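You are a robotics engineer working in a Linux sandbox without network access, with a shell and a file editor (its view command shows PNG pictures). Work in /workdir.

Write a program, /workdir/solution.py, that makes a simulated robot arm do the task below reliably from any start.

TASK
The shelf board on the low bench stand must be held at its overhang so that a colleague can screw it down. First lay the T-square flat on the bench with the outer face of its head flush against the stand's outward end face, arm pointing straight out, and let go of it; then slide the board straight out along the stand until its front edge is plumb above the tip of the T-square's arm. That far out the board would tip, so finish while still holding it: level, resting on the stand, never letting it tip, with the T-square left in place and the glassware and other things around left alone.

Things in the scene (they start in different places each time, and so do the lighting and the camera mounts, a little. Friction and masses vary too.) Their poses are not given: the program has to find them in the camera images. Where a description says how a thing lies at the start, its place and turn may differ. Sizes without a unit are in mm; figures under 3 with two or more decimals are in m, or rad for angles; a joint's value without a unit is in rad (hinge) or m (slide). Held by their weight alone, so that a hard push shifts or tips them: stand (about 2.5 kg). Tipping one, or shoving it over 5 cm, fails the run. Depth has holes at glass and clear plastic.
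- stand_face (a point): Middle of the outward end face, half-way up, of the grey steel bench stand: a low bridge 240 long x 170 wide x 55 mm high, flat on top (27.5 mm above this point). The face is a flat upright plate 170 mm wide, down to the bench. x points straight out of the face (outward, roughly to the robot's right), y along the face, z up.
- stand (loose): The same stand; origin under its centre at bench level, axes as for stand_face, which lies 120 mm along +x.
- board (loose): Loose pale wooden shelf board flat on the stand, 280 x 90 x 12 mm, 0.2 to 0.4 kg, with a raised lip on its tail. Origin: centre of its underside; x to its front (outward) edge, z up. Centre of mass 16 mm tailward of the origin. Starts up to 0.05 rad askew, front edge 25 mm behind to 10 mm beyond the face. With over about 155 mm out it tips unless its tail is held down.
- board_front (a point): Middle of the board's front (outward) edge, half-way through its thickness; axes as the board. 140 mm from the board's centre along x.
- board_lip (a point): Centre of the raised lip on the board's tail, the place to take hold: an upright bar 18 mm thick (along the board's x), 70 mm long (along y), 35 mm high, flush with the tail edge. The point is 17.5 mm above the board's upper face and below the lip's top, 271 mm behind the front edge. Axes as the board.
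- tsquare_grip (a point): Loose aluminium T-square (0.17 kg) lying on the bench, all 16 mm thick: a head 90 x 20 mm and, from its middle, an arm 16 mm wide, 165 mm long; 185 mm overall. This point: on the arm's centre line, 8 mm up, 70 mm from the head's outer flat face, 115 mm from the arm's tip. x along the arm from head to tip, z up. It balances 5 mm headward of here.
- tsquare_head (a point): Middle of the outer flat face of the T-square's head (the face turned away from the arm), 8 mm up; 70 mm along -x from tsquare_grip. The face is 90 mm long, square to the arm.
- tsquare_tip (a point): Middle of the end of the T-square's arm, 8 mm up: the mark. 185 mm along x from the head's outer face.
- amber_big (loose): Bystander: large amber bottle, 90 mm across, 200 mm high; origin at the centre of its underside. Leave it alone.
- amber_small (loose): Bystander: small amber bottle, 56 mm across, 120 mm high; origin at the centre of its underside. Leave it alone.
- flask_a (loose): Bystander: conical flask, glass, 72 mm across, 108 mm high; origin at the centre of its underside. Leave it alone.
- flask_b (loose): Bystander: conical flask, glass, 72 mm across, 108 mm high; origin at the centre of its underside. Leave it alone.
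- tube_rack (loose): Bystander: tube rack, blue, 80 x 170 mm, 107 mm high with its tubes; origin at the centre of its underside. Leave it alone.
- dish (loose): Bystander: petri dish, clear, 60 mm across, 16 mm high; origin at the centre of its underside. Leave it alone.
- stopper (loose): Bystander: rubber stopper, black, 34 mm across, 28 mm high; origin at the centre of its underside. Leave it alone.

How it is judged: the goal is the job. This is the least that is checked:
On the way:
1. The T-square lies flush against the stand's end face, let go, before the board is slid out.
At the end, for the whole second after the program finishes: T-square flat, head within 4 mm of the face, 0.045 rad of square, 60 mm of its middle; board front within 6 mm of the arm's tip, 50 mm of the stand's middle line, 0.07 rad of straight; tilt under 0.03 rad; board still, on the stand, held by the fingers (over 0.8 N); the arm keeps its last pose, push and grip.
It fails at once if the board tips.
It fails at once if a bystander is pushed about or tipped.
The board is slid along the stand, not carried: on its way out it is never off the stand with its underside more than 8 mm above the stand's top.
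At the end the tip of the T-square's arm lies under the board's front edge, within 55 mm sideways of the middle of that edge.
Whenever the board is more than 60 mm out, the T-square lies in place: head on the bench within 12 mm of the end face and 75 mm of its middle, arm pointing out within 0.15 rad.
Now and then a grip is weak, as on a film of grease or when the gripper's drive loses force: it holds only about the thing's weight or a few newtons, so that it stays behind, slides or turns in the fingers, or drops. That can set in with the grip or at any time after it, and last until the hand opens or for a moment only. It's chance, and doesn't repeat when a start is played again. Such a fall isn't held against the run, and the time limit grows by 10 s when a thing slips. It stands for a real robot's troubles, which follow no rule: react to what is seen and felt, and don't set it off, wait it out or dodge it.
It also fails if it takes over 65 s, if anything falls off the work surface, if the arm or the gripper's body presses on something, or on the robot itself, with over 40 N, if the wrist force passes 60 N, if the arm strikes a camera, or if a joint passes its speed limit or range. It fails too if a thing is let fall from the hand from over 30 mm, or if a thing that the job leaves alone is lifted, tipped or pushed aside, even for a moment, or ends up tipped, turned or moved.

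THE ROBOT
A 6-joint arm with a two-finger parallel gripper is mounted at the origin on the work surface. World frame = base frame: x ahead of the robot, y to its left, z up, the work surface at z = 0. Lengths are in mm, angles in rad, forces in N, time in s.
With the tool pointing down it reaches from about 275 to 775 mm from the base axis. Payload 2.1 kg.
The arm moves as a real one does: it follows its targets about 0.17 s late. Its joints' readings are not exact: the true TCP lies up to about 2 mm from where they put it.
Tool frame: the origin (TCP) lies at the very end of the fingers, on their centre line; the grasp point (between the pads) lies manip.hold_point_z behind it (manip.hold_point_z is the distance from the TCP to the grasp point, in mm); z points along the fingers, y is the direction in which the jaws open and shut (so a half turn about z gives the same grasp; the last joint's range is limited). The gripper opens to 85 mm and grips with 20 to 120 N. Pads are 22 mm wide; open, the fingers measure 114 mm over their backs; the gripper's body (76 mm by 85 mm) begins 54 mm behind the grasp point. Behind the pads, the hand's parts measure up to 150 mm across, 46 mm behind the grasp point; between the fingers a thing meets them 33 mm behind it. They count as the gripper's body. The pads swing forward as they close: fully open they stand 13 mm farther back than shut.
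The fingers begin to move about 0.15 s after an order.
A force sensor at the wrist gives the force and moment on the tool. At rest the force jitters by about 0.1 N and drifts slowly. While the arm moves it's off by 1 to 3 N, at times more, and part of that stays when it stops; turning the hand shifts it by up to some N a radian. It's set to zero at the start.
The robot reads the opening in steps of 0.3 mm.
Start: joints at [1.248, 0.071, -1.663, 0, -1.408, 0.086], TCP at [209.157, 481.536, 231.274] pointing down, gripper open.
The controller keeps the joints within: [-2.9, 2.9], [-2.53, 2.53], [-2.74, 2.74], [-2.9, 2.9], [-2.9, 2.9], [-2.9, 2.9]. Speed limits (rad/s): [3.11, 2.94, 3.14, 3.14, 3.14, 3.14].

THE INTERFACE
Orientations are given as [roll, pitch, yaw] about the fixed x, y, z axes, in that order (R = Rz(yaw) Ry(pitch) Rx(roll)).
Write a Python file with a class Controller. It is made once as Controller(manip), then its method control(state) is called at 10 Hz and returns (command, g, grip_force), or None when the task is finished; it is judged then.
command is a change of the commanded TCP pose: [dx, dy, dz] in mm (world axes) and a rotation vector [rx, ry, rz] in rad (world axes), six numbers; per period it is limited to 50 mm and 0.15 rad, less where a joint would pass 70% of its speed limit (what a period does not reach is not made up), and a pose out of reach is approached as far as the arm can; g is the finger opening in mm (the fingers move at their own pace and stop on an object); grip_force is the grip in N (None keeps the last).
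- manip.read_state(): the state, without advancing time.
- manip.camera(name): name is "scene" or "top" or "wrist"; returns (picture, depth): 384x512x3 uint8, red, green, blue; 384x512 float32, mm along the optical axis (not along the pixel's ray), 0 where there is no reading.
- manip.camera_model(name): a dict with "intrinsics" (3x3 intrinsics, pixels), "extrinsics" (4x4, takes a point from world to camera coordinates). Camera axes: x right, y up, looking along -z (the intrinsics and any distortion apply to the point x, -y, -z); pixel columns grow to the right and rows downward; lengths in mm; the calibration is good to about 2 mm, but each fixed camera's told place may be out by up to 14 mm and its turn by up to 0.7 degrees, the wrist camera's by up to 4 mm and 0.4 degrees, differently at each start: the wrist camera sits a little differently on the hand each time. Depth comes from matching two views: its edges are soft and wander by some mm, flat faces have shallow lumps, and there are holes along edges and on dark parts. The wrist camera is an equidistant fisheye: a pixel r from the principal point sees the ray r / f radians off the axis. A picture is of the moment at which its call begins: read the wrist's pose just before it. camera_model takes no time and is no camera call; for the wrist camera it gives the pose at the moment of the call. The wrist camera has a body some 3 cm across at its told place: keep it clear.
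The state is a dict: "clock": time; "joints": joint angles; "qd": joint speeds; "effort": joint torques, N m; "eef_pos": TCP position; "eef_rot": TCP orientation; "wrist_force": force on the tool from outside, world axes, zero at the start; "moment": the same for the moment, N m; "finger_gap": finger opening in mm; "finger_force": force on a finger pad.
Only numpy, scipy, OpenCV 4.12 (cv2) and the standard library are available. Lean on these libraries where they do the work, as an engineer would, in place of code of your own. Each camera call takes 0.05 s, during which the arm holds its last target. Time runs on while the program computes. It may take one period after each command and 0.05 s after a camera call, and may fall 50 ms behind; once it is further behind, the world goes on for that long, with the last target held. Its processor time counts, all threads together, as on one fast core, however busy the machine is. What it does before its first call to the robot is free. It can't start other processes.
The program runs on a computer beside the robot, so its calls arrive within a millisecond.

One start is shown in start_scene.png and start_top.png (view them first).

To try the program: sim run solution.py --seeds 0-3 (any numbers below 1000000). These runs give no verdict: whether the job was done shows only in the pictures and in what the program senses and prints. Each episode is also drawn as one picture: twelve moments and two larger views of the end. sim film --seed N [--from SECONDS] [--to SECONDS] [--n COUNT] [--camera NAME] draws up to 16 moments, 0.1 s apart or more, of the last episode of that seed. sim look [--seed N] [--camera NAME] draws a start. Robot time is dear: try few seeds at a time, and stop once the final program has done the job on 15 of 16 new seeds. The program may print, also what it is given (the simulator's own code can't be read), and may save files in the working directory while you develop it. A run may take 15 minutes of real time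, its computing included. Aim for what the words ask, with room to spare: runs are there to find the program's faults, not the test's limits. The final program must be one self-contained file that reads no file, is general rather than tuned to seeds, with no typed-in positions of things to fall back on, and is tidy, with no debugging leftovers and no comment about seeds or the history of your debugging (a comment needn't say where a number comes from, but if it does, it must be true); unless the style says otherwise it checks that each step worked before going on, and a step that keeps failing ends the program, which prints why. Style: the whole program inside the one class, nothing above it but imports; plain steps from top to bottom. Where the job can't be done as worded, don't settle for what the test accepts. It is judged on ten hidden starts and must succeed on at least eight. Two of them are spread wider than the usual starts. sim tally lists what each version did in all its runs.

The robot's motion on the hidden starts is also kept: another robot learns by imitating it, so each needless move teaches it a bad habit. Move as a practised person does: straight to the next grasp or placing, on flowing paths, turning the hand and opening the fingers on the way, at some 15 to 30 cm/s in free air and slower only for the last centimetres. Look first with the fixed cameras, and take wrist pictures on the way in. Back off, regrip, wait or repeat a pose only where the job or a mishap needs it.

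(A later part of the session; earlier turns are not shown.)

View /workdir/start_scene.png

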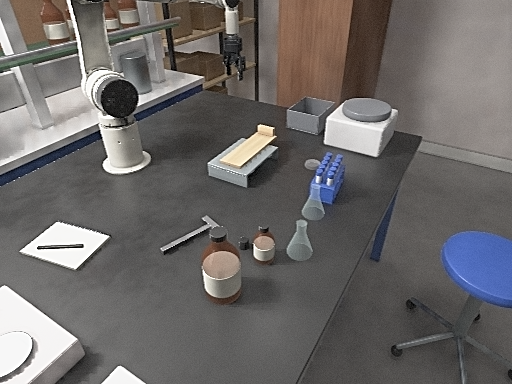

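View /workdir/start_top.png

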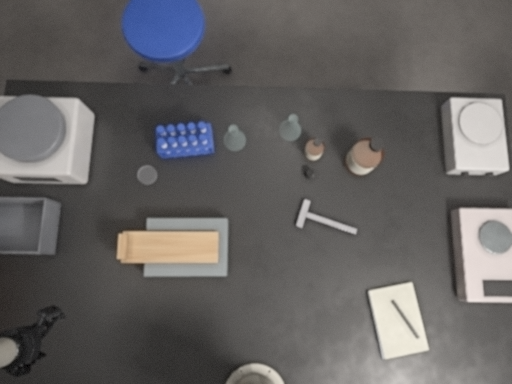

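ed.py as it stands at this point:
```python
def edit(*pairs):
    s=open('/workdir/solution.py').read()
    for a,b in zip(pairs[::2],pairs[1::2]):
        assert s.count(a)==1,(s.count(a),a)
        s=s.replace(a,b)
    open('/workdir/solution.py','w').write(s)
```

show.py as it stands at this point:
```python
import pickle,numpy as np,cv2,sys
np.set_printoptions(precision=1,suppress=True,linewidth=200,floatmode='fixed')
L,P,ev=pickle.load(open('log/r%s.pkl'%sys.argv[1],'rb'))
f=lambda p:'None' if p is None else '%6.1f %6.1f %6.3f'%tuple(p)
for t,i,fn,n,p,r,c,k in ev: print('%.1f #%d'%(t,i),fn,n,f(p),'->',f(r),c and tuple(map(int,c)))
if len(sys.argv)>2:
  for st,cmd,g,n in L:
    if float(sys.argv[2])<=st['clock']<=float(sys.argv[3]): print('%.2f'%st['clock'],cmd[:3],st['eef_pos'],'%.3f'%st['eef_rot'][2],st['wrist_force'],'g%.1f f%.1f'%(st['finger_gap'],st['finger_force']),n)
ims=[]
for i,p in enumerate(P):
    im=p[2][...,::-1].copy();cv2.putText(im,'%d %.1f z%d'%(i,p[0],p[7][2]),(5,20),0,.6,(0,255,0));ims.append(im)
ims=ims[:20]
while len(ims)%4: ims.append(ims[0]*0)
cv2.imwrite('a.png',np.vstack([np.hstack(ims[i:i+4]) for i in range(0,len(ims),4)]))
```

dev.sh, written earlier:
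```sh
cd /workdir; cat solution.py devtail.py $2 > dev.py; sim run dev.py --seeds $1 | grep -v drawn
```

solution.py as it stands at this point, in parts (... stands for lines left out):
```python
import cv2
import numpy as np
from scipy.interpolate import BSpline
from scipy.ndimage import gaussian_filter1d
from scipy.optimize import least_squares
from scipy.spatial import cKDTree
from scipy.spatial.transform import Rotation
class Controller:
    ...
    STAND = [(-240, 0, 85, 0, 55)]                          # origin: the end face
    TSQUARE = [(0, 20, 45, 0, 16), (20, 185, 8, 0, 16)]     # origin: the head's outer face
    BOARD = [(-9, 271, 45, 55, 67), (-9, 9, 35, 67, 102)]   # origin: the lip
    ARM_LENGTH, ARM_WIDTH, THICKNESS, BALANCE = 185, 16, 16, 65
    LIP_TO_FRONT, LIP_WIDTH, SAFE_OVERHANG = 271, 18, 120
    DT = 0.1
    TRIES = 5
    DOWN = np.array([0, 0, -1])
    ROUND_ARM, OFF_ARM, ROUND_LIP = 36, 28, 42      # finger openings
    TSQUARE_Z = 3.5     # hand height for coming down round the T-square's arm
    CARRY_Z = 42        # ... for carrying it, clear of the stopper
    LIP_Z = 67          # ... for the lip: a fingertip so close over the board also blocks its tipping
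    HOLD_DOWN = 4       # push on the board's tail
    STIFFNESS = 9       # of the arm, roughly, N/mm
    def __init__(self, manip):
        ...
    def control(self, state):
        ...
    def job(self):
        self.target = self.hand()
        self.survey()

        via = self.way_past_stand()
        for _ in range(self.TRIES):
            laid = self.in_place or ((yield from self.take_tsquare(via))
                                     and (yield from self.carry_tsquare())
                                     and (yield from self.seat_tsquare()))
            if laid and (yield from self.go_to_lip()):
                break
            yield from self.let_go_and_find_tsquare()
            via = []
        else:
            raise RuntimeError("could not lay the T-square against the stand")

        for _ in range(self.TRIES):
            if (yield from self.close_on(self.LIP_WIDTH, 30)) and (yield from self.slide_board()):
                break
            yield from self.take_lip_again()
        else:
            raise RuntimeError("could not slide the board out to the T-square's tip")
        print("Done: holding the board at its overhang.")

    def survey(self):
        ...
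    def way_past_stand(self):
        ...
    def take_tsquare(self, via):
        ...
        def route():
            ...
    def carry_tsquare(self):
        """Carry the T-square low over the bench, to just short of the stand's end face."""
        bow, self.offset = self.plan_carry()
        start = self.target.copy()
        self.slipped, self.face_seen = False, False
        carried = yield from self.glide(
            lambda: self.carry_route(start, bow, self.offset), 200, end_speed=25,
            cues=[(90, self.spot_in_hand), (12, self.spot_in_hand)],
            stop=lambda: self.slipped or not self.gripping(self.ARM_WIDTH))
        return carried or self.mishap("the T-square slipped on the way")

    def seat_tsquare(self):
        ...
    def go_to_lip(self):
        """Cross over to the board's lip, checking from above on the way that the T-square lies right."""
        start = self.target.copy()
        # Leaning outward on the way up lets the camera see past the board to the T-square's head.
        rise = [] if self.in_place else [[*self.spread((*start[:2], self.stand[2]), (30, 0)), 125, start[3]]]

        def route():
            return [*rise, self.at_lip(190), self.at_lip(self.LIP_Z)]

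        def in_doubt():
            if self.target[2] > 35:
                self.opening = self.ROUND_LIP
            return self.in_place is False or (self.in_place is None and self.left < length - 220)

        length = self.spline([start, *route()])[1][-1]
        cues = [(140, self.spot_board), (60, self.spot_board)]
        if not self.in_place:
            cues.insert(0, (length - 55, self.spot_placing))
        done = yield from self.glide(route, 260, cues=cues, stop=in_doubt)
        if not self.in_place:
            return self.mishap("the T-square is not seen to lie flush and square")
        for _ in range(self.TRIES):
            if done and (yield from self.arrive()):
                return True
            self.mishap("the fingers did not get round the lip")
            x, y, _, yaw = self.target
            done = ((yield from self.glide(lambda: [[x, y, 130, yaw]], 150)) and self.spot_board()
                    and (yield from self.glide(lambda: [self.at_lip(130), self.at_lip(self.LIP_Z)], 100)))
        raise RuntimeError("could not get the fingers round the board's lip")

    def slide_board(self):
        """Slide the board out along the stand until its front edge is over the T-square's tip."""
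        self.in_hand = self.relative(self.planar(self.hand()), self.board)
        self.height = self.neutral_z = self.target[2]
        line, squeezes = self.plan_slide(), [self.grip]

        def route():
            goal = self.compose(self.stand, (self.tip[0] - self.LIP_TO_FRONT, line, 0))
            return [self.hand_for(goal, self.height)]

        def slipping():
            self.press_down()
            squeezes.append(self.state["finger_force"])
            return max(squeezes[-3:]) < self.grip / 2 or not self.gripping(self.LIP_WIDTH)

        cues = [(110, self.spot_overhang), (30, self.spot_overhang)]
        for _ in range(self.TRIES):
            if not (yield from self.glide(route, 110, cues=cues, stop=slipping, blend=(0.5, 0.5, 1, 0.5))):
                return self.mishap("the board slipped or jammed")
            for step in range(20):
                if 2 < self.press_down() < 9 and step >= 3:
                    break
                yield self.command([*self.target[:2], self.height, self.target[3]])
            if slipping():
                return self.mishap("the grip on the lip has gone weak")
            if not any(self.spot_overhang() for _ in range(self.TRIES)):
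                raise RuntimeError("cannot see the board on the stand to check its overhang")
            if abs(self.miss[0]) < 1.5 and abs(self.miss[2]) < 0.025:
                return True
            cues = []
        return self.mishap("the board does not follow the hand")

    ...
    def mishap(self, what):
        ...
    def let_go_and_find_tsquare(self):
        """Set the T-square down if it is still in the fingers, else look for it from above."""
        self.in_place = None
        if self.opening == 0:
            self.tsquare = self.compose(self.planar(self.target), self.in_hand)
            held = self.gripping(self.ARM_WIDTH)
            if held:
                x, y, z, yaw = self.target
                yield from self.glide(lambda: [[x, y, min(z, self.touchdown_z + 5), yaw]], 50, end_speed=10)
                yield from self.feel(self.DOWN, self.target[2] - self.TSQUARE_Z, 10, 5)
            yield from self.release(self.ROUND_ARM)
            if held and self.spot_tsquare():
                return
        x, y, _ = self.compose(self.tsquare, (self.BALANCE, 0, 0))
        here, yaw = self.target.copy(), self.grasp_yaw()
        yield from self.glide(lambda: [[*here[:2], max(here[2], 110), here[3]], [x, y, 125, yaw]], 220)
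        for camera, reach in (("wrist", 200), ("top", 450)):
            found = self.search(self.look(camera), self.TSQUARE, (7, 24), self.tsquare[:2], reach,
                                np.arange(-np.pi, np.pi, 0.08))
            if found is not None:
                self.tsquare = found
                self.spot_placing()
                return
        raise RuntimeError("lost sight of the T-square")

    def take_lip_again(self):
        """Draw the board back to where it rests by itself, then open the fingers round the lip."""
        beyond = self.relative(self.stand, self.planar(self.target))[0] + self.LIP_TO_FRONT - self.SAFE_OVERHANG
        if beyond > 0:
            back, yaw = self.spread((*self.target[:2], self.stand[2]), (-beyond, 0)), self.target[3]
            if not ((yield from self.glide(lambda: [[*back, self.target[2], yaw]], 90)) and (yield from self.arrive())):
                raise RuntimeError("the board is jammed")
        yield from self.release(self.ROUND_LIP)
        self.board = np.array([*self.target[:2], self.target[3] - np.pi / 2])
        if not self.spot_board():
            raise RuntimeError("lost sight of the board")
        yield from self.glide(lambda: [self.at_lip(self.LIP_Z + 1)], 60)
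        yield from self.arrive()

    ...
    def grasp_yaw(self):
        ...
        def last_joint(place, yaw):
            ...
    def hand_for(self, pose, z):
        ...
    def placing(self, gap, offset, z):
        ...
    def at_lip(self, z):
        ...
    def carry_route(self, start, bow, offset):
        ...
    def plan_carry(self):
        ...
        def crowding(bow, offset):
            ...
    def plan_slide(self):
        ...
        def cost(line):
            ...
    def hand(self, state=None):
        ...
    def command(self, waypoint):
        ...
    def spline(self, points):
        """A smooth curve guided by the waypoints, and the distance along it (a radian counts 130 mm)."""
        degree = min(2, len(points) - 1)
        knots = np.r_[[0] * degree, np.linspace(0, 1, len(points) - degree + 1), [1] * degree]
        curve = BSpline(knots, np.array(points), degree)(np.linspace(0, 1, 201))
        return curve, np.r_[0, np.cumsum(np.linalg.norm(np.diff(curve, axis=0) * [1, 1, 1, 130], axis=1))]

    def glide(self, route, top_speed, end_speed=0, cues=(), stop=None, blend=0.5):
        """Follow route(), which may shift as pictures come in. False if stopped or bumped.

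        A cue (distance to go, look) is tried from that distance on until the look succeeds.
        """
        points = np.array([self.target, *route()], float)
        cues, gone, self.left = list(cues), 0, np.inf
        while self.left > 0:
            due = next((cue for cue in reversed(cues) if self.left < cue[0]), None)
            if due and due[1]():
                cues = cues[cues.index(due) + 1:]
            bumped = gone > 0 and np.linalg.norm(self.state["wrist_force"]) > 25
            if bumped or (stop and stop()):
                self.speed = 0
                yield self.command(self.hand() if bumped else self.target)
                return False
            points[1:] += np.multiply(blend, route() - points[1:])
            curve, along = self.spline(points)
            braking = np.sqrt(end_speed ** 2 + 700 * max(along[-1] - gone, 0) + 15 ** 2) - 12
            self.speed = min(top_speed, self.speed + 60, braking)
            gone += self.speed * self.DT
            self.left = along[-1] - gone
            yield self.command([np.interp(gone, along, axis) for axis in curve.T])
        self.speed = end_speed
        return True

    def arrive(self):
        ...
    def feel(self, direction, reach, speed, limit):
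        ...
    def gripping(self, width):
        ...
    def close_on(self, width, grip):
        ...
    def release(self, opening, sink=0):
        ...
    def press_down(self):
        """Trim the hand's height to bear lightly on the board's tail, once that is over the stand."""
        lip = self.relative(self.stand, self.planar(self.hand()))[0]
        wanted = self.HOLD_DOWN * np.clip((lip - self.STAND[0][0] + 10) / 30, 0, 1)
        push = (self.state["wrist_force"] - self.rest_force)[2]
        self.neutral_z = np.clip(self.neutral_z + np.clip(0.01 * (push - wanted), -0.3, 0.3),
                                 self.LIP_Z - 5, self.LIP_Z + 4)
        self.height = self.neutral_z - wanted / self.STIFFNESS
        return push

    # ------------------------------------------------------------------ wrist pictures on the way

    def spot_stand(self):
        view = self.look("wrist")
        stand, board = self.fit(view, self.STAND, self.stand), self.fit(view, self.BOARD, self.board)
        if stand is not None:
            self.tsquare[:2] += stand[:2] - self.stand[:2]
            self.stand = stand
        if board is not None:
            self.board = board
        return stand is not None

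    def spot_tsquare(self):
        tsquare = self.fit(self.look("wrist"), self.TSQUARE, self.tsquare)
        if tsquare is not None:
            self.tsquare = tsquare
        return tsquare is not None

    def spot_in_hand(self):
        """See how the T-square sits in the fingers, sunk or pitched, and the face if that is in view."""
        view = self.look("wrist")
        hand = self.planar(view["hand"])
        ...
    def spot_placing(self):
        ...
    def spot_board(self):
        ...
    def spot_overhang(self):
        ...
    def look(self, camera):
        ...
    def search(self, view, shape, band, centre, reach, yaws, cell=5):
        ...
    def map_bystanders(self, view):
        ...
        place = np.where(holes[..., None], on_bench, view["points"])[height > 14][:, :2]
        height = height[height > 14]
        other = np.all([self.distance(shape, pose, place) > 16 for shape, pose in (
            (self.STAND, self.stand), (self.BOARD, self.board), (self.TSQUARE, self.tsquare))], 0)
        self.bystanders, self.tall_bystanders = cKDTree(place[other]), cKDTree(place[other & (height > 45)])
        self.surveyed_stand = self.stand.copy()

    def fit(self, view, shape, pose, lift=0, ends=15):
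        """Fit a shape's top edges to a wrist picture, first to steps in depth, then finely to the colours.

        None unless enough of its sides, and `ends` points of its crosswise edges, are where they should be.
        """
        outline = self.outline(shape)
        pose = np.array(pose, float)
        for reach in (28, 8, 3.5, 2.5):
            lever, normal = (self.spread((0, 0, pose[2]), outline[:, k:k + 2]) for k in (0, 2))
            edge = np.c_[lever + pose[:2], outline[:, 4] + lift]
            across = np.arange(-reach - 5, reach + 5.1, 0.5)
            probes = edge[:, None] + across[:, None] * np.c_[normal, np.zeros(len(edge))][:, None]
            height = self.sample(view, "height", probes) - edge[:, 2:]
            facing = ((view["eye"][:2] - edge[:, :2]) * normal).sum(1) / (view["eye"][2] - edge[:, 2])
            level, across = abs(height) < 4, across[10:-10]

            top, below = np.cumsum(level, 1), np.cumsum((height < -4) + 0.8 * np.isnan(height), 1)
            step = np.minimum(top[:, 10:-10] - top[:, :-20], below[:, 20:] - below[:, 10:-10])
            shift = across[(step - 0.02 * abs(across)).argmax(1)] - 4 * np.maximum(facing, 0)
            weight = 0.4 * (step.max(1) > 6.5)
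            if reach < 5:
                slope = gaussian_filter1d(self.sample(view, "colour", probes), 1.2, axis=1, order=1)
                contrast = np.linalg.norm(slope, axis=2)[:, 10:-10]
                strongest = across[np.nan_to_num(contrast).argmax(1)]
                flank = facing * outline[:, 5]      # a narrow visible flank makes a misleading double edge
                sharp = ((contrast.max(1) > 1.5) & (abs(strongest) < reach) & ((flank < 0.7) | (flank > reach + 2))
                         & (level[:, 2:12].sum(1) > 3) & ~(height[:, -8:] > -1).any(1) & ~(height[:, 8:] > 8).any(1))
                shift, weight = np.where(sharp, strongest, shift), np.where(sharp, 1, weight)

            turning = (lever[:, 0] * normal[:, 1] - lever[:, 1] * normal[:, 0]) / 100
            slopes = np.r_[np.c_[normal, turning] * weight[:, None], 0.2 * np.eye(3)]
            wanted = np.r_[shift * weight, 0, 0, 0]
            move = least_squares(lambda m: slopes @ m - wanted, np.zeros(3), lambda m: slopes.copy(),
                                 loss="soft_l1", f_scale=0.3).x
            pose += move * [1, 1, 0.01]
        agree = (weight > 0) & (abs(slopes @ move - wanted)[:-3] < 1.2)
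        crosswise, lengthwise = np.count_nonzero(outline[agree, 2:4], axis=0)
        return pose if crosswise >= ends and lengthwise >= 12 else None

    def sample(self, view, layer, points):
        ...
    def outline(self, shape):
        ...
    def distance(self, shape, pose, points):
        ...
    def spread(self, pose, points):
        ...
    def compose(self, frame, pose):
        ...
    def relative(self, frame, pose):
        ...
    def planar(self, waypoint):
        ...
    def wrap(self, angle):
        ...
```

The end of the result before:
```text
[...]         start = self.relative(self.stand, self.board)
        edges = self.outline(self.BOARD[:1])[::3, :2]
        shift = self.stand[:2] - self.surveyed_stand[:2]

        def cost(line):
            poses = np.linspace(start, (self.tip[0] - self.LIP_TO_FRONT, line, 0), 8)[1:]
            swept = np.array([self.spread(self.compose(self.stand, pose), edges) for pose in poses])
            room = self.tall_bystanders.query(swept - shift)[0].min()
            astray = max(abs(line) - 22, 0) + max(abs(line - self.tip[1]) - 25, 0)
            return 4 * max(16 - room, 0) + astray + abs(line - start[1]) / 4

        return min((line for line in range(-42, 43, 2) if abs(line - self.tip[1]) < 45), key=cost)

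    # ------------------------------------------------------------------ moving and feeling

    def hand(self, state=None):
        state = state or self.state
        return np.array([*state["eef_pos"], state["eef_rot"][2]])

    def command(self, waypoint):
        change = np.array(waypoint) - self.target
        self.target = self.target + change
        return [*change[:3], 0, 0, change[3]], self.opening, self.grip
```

```bash
cd /workdir; python3 - <<'E'
from ed import edit
s=open('solution.py').read()
def cut(a,b): return s[s.index(a):s.index(b)]
edit(
cut('    def spot_stand','    def spot_tsquare'),
'''    def spot_stand(self):
        """Fix the stand, and move the other things with it: the top camera's error is common to them all."""
        view = self.look("wrist")
        stand = self.fit(view, self.STAND, self.stand, doubt=40)
        if stand is None:
            return False
        self.tsquare[:2] += stand[:2] - self.stand[:2]
        self.board[:2] += stand[:2] - self.stand[:2]
        self.stand = stand
        board = self.fit(view, self.BOARD, self.board)
        if board is not None:
            self.board = board
        return True

''',
'lift=0, ends=15):','lift=0, ends=15, doubt=28):',
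'for reach in (28, 8, 3.5, 2.5)','for reach in (doubt, 8, 3.5, 2.5)',
'''        print("Done: holding the board at its overhang.")''',
'''        push = (self.state["wrist_force"] - self.rest_force)[2]
        print(f"Done: T-square's tip {self.tip[0]:.1f} mm out, board's edge {self.miss[0]:+.1f} mm from it "
              f"and {self.miss[2]:+.3f} rad from straight, tail pushed down with {push:.1f} N.")''',
'"the T-square slipped on the way"','"the T-square slipped or bumped on the way"',
'        def in_doubt():\n','        def watch():\n',
'stop=in_doubt','watch=watch',
'        def slipping():\n','        def watch():\n',
'stop=slipping','watch=watch',
'            if slipping():','            if watch():',
'stop=lambda: self.slipped','watch=lambda: self.slipped',
'cues=(), stop=None','cues=(), watch=None',
'(stop and stop())','(watch and watch())',
'''        A cue (distance to go, look) is tried from that distance on until the look succeeds.
''','''        A cue (distance to go, look) is tried from that distance on until the look succeeds.
        watch() runs every period and stops the move by returning True.
''',
'''            if not ((yield from self.glide(lambda: [[*back, self.target[2], yaw]], 90)) and (yield from self.arrive())):
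''','''            if not ((yield from self.glide(lambda: [[*back, self.target[2], yaw]], 90))
                    and (yield from self.arrive())):
''',
'''            x, y, _, yaw = self.target
            done =''','''            x, y, yaw = self.planar(self.target)
            done =''',
)
E
awk 'length>120' solution.py; bash dev.sh 2 flip.py; bash dev.sh 6 drop.py; bash dev.sh 20,21 hold.py
python3 - <<'E'
import pickle,numpy as np,cv2
from solution import Controller
c=Controller(None);out=[]
for k in (42,43):
    L,P,ev=pickle.load(open(f'log/r{k}.pkl','rb'))
    t,n,pic,h,R,eye,K,hand=P[-2];S=[e[5] for e in ev if e[3]=='S'][-1]
    def proj(X):
        q=(np.array(X)-eye)@R;return np.array([K[0,2]+K[0,0]*q[0]/-q[2],K[1,2]-K[1,1]*q[1]/-q[2]])
    p=proj([*c.compose(S,(185,0,0))[:2],35]).round().astype(int)
    im=cv2.resize(pic[p[1]-32:p[1]+32,p[0]-40:p[0]+40,::-1],None,fx=9,fy=9,interpolation=cv2.INTER_CUBIC)
    B=[e[5] for e in ev if e[3]=='B'][-1];T=[e[5] for e in ev if e[2]=='spot_placing' and e[3]=='T'][-1];S0=[e[5] for e in ev if e[2]=='spot_placing' and e[3]=='S'][-1]
    T=c.compose(S,c.relative(S0,T))
    for pose,x,w,z in((B,271,45,67),(B,271,45,55),(T,185,8,16),(T,185,8,0)):
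        q=[((proj([*c.compose(pose,(x,y,0))[:2],z])-p+[40.5,32.5])*9).astype(int) for y in(-w,w)]
        cv2.line(im,tuple(map(int,q[0])),tuple(map(int,q[1])),(0,0,255))
    out.append(im)
cv2.imwrite('a.png',np.hstack(out))
E
```

View /workdir/a.png

```text
seed 2: ran (16.32 s, 0.17 s of it while the program computed)
  peaks (forces smoothed over 0.04 s; joint_speed as a share of its limit): {'wrist_N': 8.58, 'joint_speed': 0.21}
  printed:
    12.3 s: the board slipped or jammed
    Done: T-square's tip 186.5 mm out, board's edge -0.0 mm from it and +0.001 rad from straight, tail pushed down with 8.1 N.
    /workdir/log/r40.pkl tip [186.5   -5.42  -0.02] miss [-0.03 21.86  0.  ] F [0.7  3.19 8.13] h 67.6 plan (0, 0) sag 4.847
1 run
seed 6: ran (17.35 s, 0.25 s of it while the program computed)
  peaks (forces smoothed over 0.04 s; joint_speed as a share of its limit): {'wrist_N': 7.08, 'joint_speed': 0.41}
  printed:
    5.4 s: the T-square slipped or bumped on the way
    Done: T-square's tip 184.6 mm out, board's edge -0.7 mm from it and +0.001 rad from straight, tail pushed down with 6.4 N.
    /workdir/log/r41.pkl tip [184.65 -34.76  -0.  ] miss [-0.67 25.09  0.  ] F [0.66 2.14 6.44] h 67.7 plan (0, -35) sag 4.82
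1 run
seed 20: ran (17.04 s, 0.14 s of it while the program computed)
  peaks (forces smoothed over 0.04 s; joint_speed as a share of its limit): {'wrist_N': 7.71, 'joint_speed': 0.43}
  printed:
    Done: T-square's tip 184.4 mm out, board's edge -0.5 mm from it and -0.001 rad from straight, tail pushed down with 6.6 N.
    /workdir/log/r42.pkl tip [184.43   0.45  -0.  ] miss [ -0.54 -22.44  -0.  ] F [0.93 2.26 6.33] h 67.6 plan (0, 0) sag 5.205
seed 21: ran (17.16 s, 0.16 s of it while the program computed)
  peaks (forces smoothed over 0.04 s; joint_speed as a share of its limit): {'wrist_N': 5.66, 'joint_speed': 0.4}
  printed:
    Done: T-square's tip 184.6 mm out, board's edge -0.5 mm from it and -0.001 rad from straight, tail pushed down with 2.6 N.
    /workdir/log/r43.pkl tip [184.63  -0.2   -0.  ] miss [-0.5  21.66 -0.  ] F [0.91 0.43 0.74] h 67.4 plan (0, 0) sag 4.92
2 run
```

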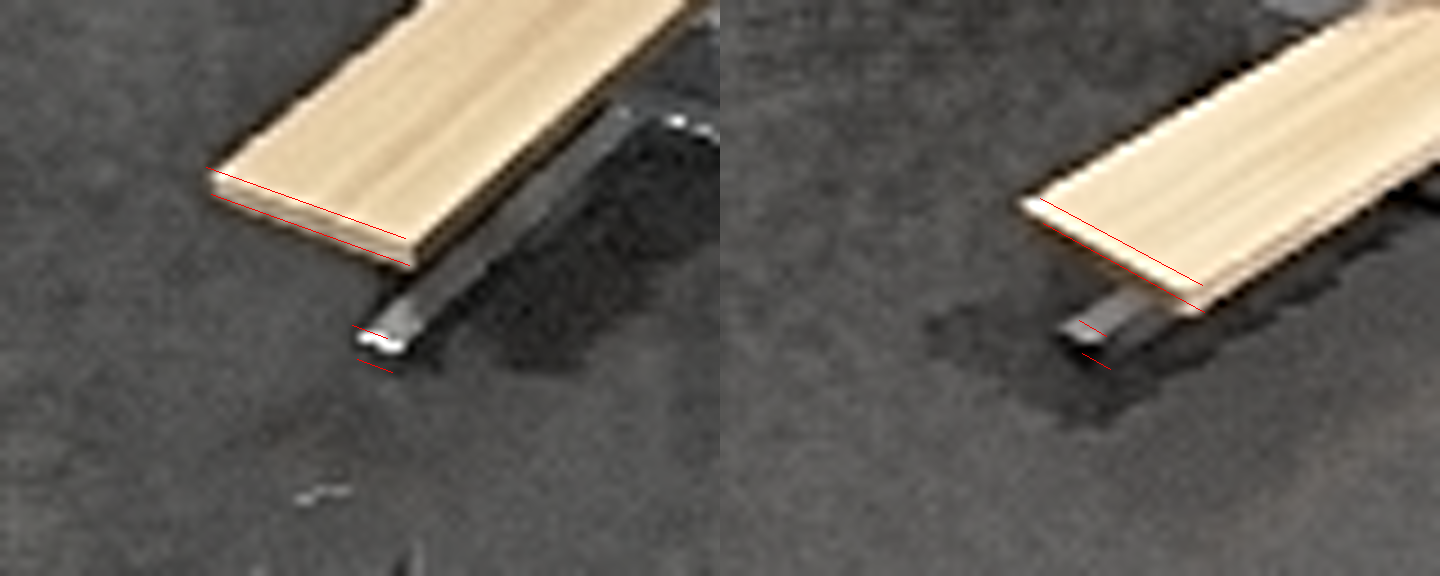

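```bash
cd /workdir; python3 show.py 43 10.5 18|cut -c1-125|tail -52; python3 show.py 40 6 8.6|cut -c1-125
```

View /workdir/a.png

```text
14.2 #11 spot_overhang B  522.8  227.2 -1.785 ->  522.9  227.1 -1.786 None
10.51 [554.0 375.7 144.6] [539.5 322.3 164.8] 0.140 [-0.7 -1.8 -0.3] g41.9 f0.0 job/go_to_lip/glide
10.66 [558.8 391.5 129.7] [546.9 350.1 157.8] 0.019 [-0.0  0.8  0.8] g41.9 f0.0 job/go_to_lip/glide
10.76 [561.8 401.3 112.9] [551.8 365.6 151.9] -0.057 [0.1 0.3 2.3] g41.9 f0.0 job/go_to_lip/glide
10.86 [563.1 406.5  96.9] [557.0 381.9 140.4] -0.129 [ 1.0  0.8 -0.6] g41.9 f0.0 job/go_to_lip/glide
11.01 [563.7 408.7  83.7] [560.7 397.4 118.1] -0.198 [-1.2  1.0 -0.1] g41.9 f0.0 job/go_to_lip/glide
11.11 [563.9 409.4  74.0] [562.7 403.1 106.4] -0.225 [ 0.9 -0.9  0.5] g41.9 f0.0 job/go_to_lip/glide
11.21 [563.9 409.6  68.0] [563.8 406.8  93.3] -0.241 [ 0.4  0.6 -1.0] g41.9 f0.0 job/go_to_lip/glide
11.31 [563.9 409.6  67.0] [564.3 408.7  81.7] -0.249 [ 1.2 -0.8 -1.2] g41.9 f0.0 job/go_to_lip/glide
11.41 [563.9 409.6  67.0] [564.2 409.2  73.3] -0.252 [-0.0  0.2 -0.4] g41.9 f0.0 job/go_to_lip/arrive
11.51 [563.9 409.6  67.0] [564.1 409.4  69.4] -0.253 [-0.2 -0.1 -0.4] g41.9 f0.0 job/close_on
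11.61 [563.9 409.6  68.3] [564.3 409.7  68.5] -0.253 [0.4 0.3 0.2] g41.9 f0.0 job/close_on
11.71 [563.9 409.6  68.3] [564.3 409.9  68.4] -0.253 [ 0.2 -0.2 -0.0] g36.2 f0.0 job/close_on
11.81 [563.9 409.6  68.3] [564.3 409.9  68.4] -0.253 [ 0.8 -0.0  0.2] g21.1 f0.0 job/close_on
11.91 [562.6 403.7  68.3] [564.2 409.9  68.4] -0.253 [1.1 0.4 6.3] g17.4 f32.9 job/slide_board/glide
12.01 [560.0 393.0  68.3] [564.1 409.8  68.5] -0.253 [1.2 1.6 4.1] g17.4 f32.6 job/slide_board/glide
12.11 [557.5 382.3  68.3] [562.7 406.8  67.9] -0.251 [0.6 1.7 4.6] g17.4 f33.2 job/slide_board/glide
12.21 [555.0 371.6  68.3] [560.4 398.4  67.5] -0.249 [0.3 0.9 0.5] g17.8 f16.5 job/slide_board/glide
12.31 [552.5 360.9  68.3] [558.3 387.7  67.8] -0.248 [ 0.9 -0.9 -1.5] g17.8 f16.2 job/slide_board/glide
12.41 [550.0 350.2  68.3] [556.1 377.1  68.3] -0.247 [ 1.6 -0.3 -1.4] g17.8 f16.0 job/slide_board/glide
12.51 [547.5 339.5  68.2] [553.7 366.5  68.4] -0.244 [-0.4 -0.5 -1.4] g17.8 f16.0 job/slide_board/glide
12.61 [545.0 328.8  68.1] [551.1 355.8  68.4] -0.242 [-0.2 -0.6 -1.7] g17.8 f15.9 job/slide_board/glide
12.71 [542.9 318.0  68.1] [548.7 345.1  68.4] -0.240 [ 0.3  1.0 -2.1] g17.8 f16.0 job/slide_board/glide
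12.86 [540.7 307.2  68.0] [545.8 331.4  68.8] -0.237 [ 1.5  0.1 -0.5] g17.8 f15.8 job/slide_board/glide
12.96 [538.4 296.5  68.0] [544.1 323.3  68.3] -0.235 [-0.1  1.0  0.5] g17.8 f16.0 job/slide_board/glide
13.06 [536.1 285.7  67.9] [541.9 313.2  68.2] -0.234 [ 0.7 -0.2 -0.1] g17.8 f16.1 job/slide_board/glide
13.16 [533.7 275.0  67.9] [539.7 302.4  68.2] -0.232 [ 0.3  0.1 -0.4] g17.8 f16.0 job/slide_board/glide
13.26 [531.3 264.2  67.8] [537.5 291.6  68.2] -0.231 [-1.0 -0.4 -0.1] g17.8 f16.0 job/slide_board/glide
13.36 [528.9 253.5  67.7] [535.2 280.9  68.2] -0.229 [ 1.0  0.6 -1.0] g17.8 f16.1 job/slide_board/glide
13.46 [526.7 242.7  67.6] [532.8 270.2  68.2] -0.227 [ 0.6  1.4 -0.6] g17.8 f16.1 job/slide_board/glide
13.61 [524.7 233.1  67.6] [529.8 256.3  68.4] -0.225 [-0.1 -0.8 -0.3] g17.8 f16.0 job/slide_board/glide
13.71 [523.4 227.2  67.5] [528.1 248.2  68.0] -0.222 [ 0.0 -0.7  2.0] g17.8 f16.4 job/slide_board/glide
13.81 [523.2 226.1  67.5] [526.0 238.9  67.9] -0.220 [0.6 0.8 0.6] g17.8 f16.4 job/slide_board/glide
13.91 [523.2 226.1  67.4] [524.4 231.4  68.0] -0.220 [ 0.7 -0.1 -0.1] g17.8 f16.2 job/slide_board
14.01 [523.2 226.1  67.4] [523.8 227.8  68.0] -0.219 [ 0.8 -0.1  0.2] g17.8 f16.3 job/slide_board
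14.11 [523.2 226.1  67.4] [523.6 226.9  67.9] -0.218 [0.9 0.4 2.0] g17.8 f16.5 job/slide_board
14.21 [523.2 226.1  67.4] [523.5 226.8  67.7] -0.217 [1.4 0.5 2.2] g17.8 f16.7 
14.36 [523.2 226.1  67.4] [523.3 226.6  67.5] -0.217 [0.9 0.6 1.7] g17.8 f16.7 
14.46 [523.2 226.1  67.4] [523.2 226.5  67.5] -0.217 [0.9 0.8 1.5] g17.8 f16.7 
14.56 [523.2 226.1  67.4] [523.2 226.4  67.5] -0.217 [0.6 0.8 1.5] g17.8 f16.7 
14.66 [523.2 226.1  67.4] [523.2 226.4  67.5] -0.218 [0.8 0.8 1.1] g17.8 f16.6 
14.76 [523.2 226.1  67.4] [523.2 226.3  67.5] -0.218 [0.4 0.5 0.9] g17.8 f16.6 
14.86 [523.2 226.1  67.4] [523.2 226.3  67.6] -0.218 [0.3 0.5 0.8] g17.8 f16.6 
14.96 [523.2 226.1  67.4] [523.2 226.3  67.6] -0.218 [0.7 0.3 0.8] g17.8 f16.6 
15.06 [523.2 226.1  67.4] [523.2 226.3  67.6] -0.218 [0.8 0.3 0.9] g17.8 f16.6 
15.16 [523.2 226.1  67.4] [523.2 226.3  67.6] -0.218 [0.5 0.6 0.3] g17.8 f16.5 
15.26 [523.2 226.1  67.4] [523.2 226.3  67.6] -0.218 [1.0 0.4 0.8] g17.8 f16.5 
15.36 [523.2 226.1  67.4] [523.2 226.3  67.6] -0.218 [0.7 0.5 0.3] g17.8 f16.5 
15.46 [523.2 226.1  67.4] [523.2 226.3  67.6] -0.218 [0.7 0.3 0.4] g17.8 f16.5 
15.56 [523.2 226.1  67.4] [523.2 226.3  67.6] -0.218 [0.7 0.4 0.5] g17.8 f16.5 
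15.66 [523.2 226.1  67.4] [523.2 226.3  67.6] -0.218 [0.6 0.5 0.4] g17.8 f16.5 
15.76 [523.2 226.1  67.4] [523.2 226.3  67.6] -0.218 [0.7 0.3 0.4] g17.8 f16.5 
2.1 #1 spot_stand S  465.0  130.0 -1.771 ->  454.3  131.7 -1.791 None
2.1 #1 spot_stand B  519.5  399.2 -1.796 ->  529.1  396.8 -1.836 None
3.3 #2 spot_tsquare T  504.3  -73.3 -1.942 ->  505.7  -71.9 -1.925 None
3.5 #3 spot_tsquare T  505.7  -71.9 -1.925 ->  506.2  -72.0 -1.924 None
5.5 #4 spot_in_hand T  473.6   23.6 -1.849 ->  473.9   24.3 -1.850 None
5.5 #4 spot_in_hand S  454.3  131.7 -1.791 -> None None
6.0 #5 spot_in_hand T  452.5  108.5 -1.793 ->  452.6  108.6 -1.793 None
6.0 #5 spot_in_hand S  454.3  131.7 -1.791 -> None None
8.8 #6 spot_placing S  454.3  131.7 -1.791 -> None None
8.8 #6 spot_placing T  454.3  131.7 -1.791 ->  455.0  135.0 -1.789 None
8.9 #7 spot_placing S  454.3  131.7 -1.791 -> None None
8.9 #7 spot_placing T  454.3  131.7 -1.791 ->  454.9  135.0 -1.789 None
9.1 #8 spot_placing S  454.3  131.7 -1.791 ->  457.4  136.0 -1.772 None
9.1 #8 spot_placing T  454.3  131.7 -1.791 ->  454.5  135.0 -1.787 None
10.2 #9 spot_board S  457.4  136.0 -1.772 ->  452.8  133.9 -1.786 None
10.2 #9 spot_board B  529.1  396.8 -1.836 ->  526.0  399.9 -1.829 None
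10.7 #10 spot_board S  452.8  133.9 -1.786 ->  450.8  133.1 -1.787 None
10.7 #10 spot_board B  526.0  399.9 -1.829 ->  525.2  398.5 -1.831 None
12.5 #11 spot_board S  450.8  133.1 -1.787 ->  450.5  132.2 -1.785 None
12.5 #11 spot_board B  514.6  349.7 -1.819 ->  514.5  351.0 -1.823 None
13.5 #12 spot_overhang S  450.5  132.2 -1.785 ->  450.7  132.0 -1.784 None
13.5 #12 spot_overhang B  509.4  329.3 -1.817 ->  509.3  329.4 -1.818 None
14.2 #13 spot_overhang S  450.7  132.0 -1.784 ->  451.2  132.6 -1.791 None
14.2 #13 spot_overhang B  493.8  254.5 -1.797 ->  493.8  254.5 -1.796 None
15.0 #14 spot_overhang S  451.2  132.6 -1.791 ->  451.7  133.5 -1.793 None
15.0 #14 spot_overhang B  485.9  212.4 -1.790 ->  486.0  212.4 -1.792 None
6.02 [437.7  57.9   7.7] [438.0  44.5  24.5] -1.792 [-0.7  0.7 -1.9] g15.1 f25.5 carry_tsquare/glide
6.17 [437.7  57.8   5.3] [436.5  53.4  12.9] -1.790 [-0.6  0.2 -1.6] g15.1 f25.5 seat_tsquare/glide
6.27 [437.9  58.6   5.3] [436.7  55.8   9.3] -1.791 [-0.1 -1.2 -1.7] g15.1 f25.5 seat_tsquare/feel
6.37 [438.0  59.4   5.3] [437.4  57.1   7.1] -1.791 [-0.2  0.4 -1.8] g15.1 f25.5 seat_tsquare/feel
6.47 [438.2  60.2   5.3] [437.7  57.9   6.0] -1.791 [-0.4  0.1 -1.6] g15.1 f25.5 seat_tsquare/feel
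6.57 [438.4  61.0   5.3] [438.0  58.8   5.9] -1.791 [-0.4 -0.1 -2.0] g15.1 f25.5 seat_tsquare/feel
6.67 [438.6  61.7   5.3] [438.3  59.7   5.9] -1.790 [-1.0 -0.4 -2.0] g15.1 f25.5 seat_tsquare/feel
6.77 [438.7  62.5   5.3] [438.5  60.6   5.8] -1.790 [ 0.2  0.1 -2.0] g15.1 f25.5 seat_tsquare/feel
6.87 [438.9  63.3   5.3] [438.6  61.5   5.7] -1.790 [-0.1 -0.1 -1.3] g15.1 f25.5 seat_tsquare/feel
6.97 [439.1  64.1   5.3] [438.8  62.3   5.6] -1.790 [-0.3 -0.1 -1.6] g15.1 f25.5 seat_tsquare/feel
7.07 [439.3  64.9   5.3] [439.0  63.1   5.6] -1.790 [-0.5 -0.2 -1.5] g15.1 f25.5 seat_tsquare/feel
7.17 [439.4  65.7   5.3] [439.1  63.9   5.6] -1.790 [-0.3 -0.0 -1.6] g15.1 f25.5 seat_tsquare/feel
7.27 [439.6  66.4   5.3] [439.3  64.6   5.6] -1.790 [-0.8 -0.2 -1.1] g15.1 f25.5 seat_tsquare/feel
7.37 [439.8  67.2   5.3] [439.5  65.4   5.6] -1.790 [-1.0  0.2 -1.5] g15.1 f25.5 seat_tsquare/feel
7.47 [440.0  68.0   5.3] [439.7  66.2   5.6] -1.790 [-0.6  0.0 -1.6] g15.1 f25.5 seat_tsquare/feel
7.57 [440.1  68.8   5.3] [439.9  67.0   5.6] -1.790 [-0.8  0.1 -1.4] g15.1 f25.5 seat_tsquare/feel
7.67 [440.3  69.6   5.3] [440.1  67.8   5.6] -1.790 [-0.5  0.0 -1.7] g15.1 f25.5 seat_tsquare/feel
7.77 [440.5  70.3   5.3] [440.2  68.6   5.6] -1.790 [-0.9  0.0 -2.0] g15.1 f25.5 seat_tsquare/feel
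7.87 [440.7  71.1   5.3] [440.3  69.3   5.6] -1.790 [-1.1 -0.0 -1.8] g15.1 f25.5 seat_tsquare/feel
7.97 [440.8  71.9   5.3] [440.5  70.1   5.6] -1.790 [-0.5 -0.4 -1.5] g15.1 f25.5 seat_tsquare/feel
8.07 [440.6  70.7   5.3] [440.5  70.2   5.6] -1.789 [-1.0 -6.9 -0.7] g15.1 f25.6 seat_tsquare/feel
8.17 [440.6  70.7   4.3] [440.4  70.7   5.5] -1.789 [-1.5 -6.6 -0.3] g15.1 f25.6 seat_tsquare/release
8.27 [440.6  70.7   4.3] [440.4  70.7   5.5] -1.789 [-1.7 -5.9 -0.4] g15.1 f25.6 seat_tsquare/release
8.37 [440.3  69.4  10.2] [440.7  70.9   5.3] -1.789 [-0.9 -0.0 -0.0] g21.1 f0.0 go_to_lip/glide
8.47 [439.9  67.5  22.0] [440.8  71.1   5.2] -1.789 [-0.0 -0.2 -0.3] g28.1 f0.0 go_to_lip/glide
8.57 [439.8  66.7  39.9] [439.9  70.3   7.7] -1.788 [-0.1 -0.3 -1.3] g28.1 f0.0 go_to_lip/glide
```

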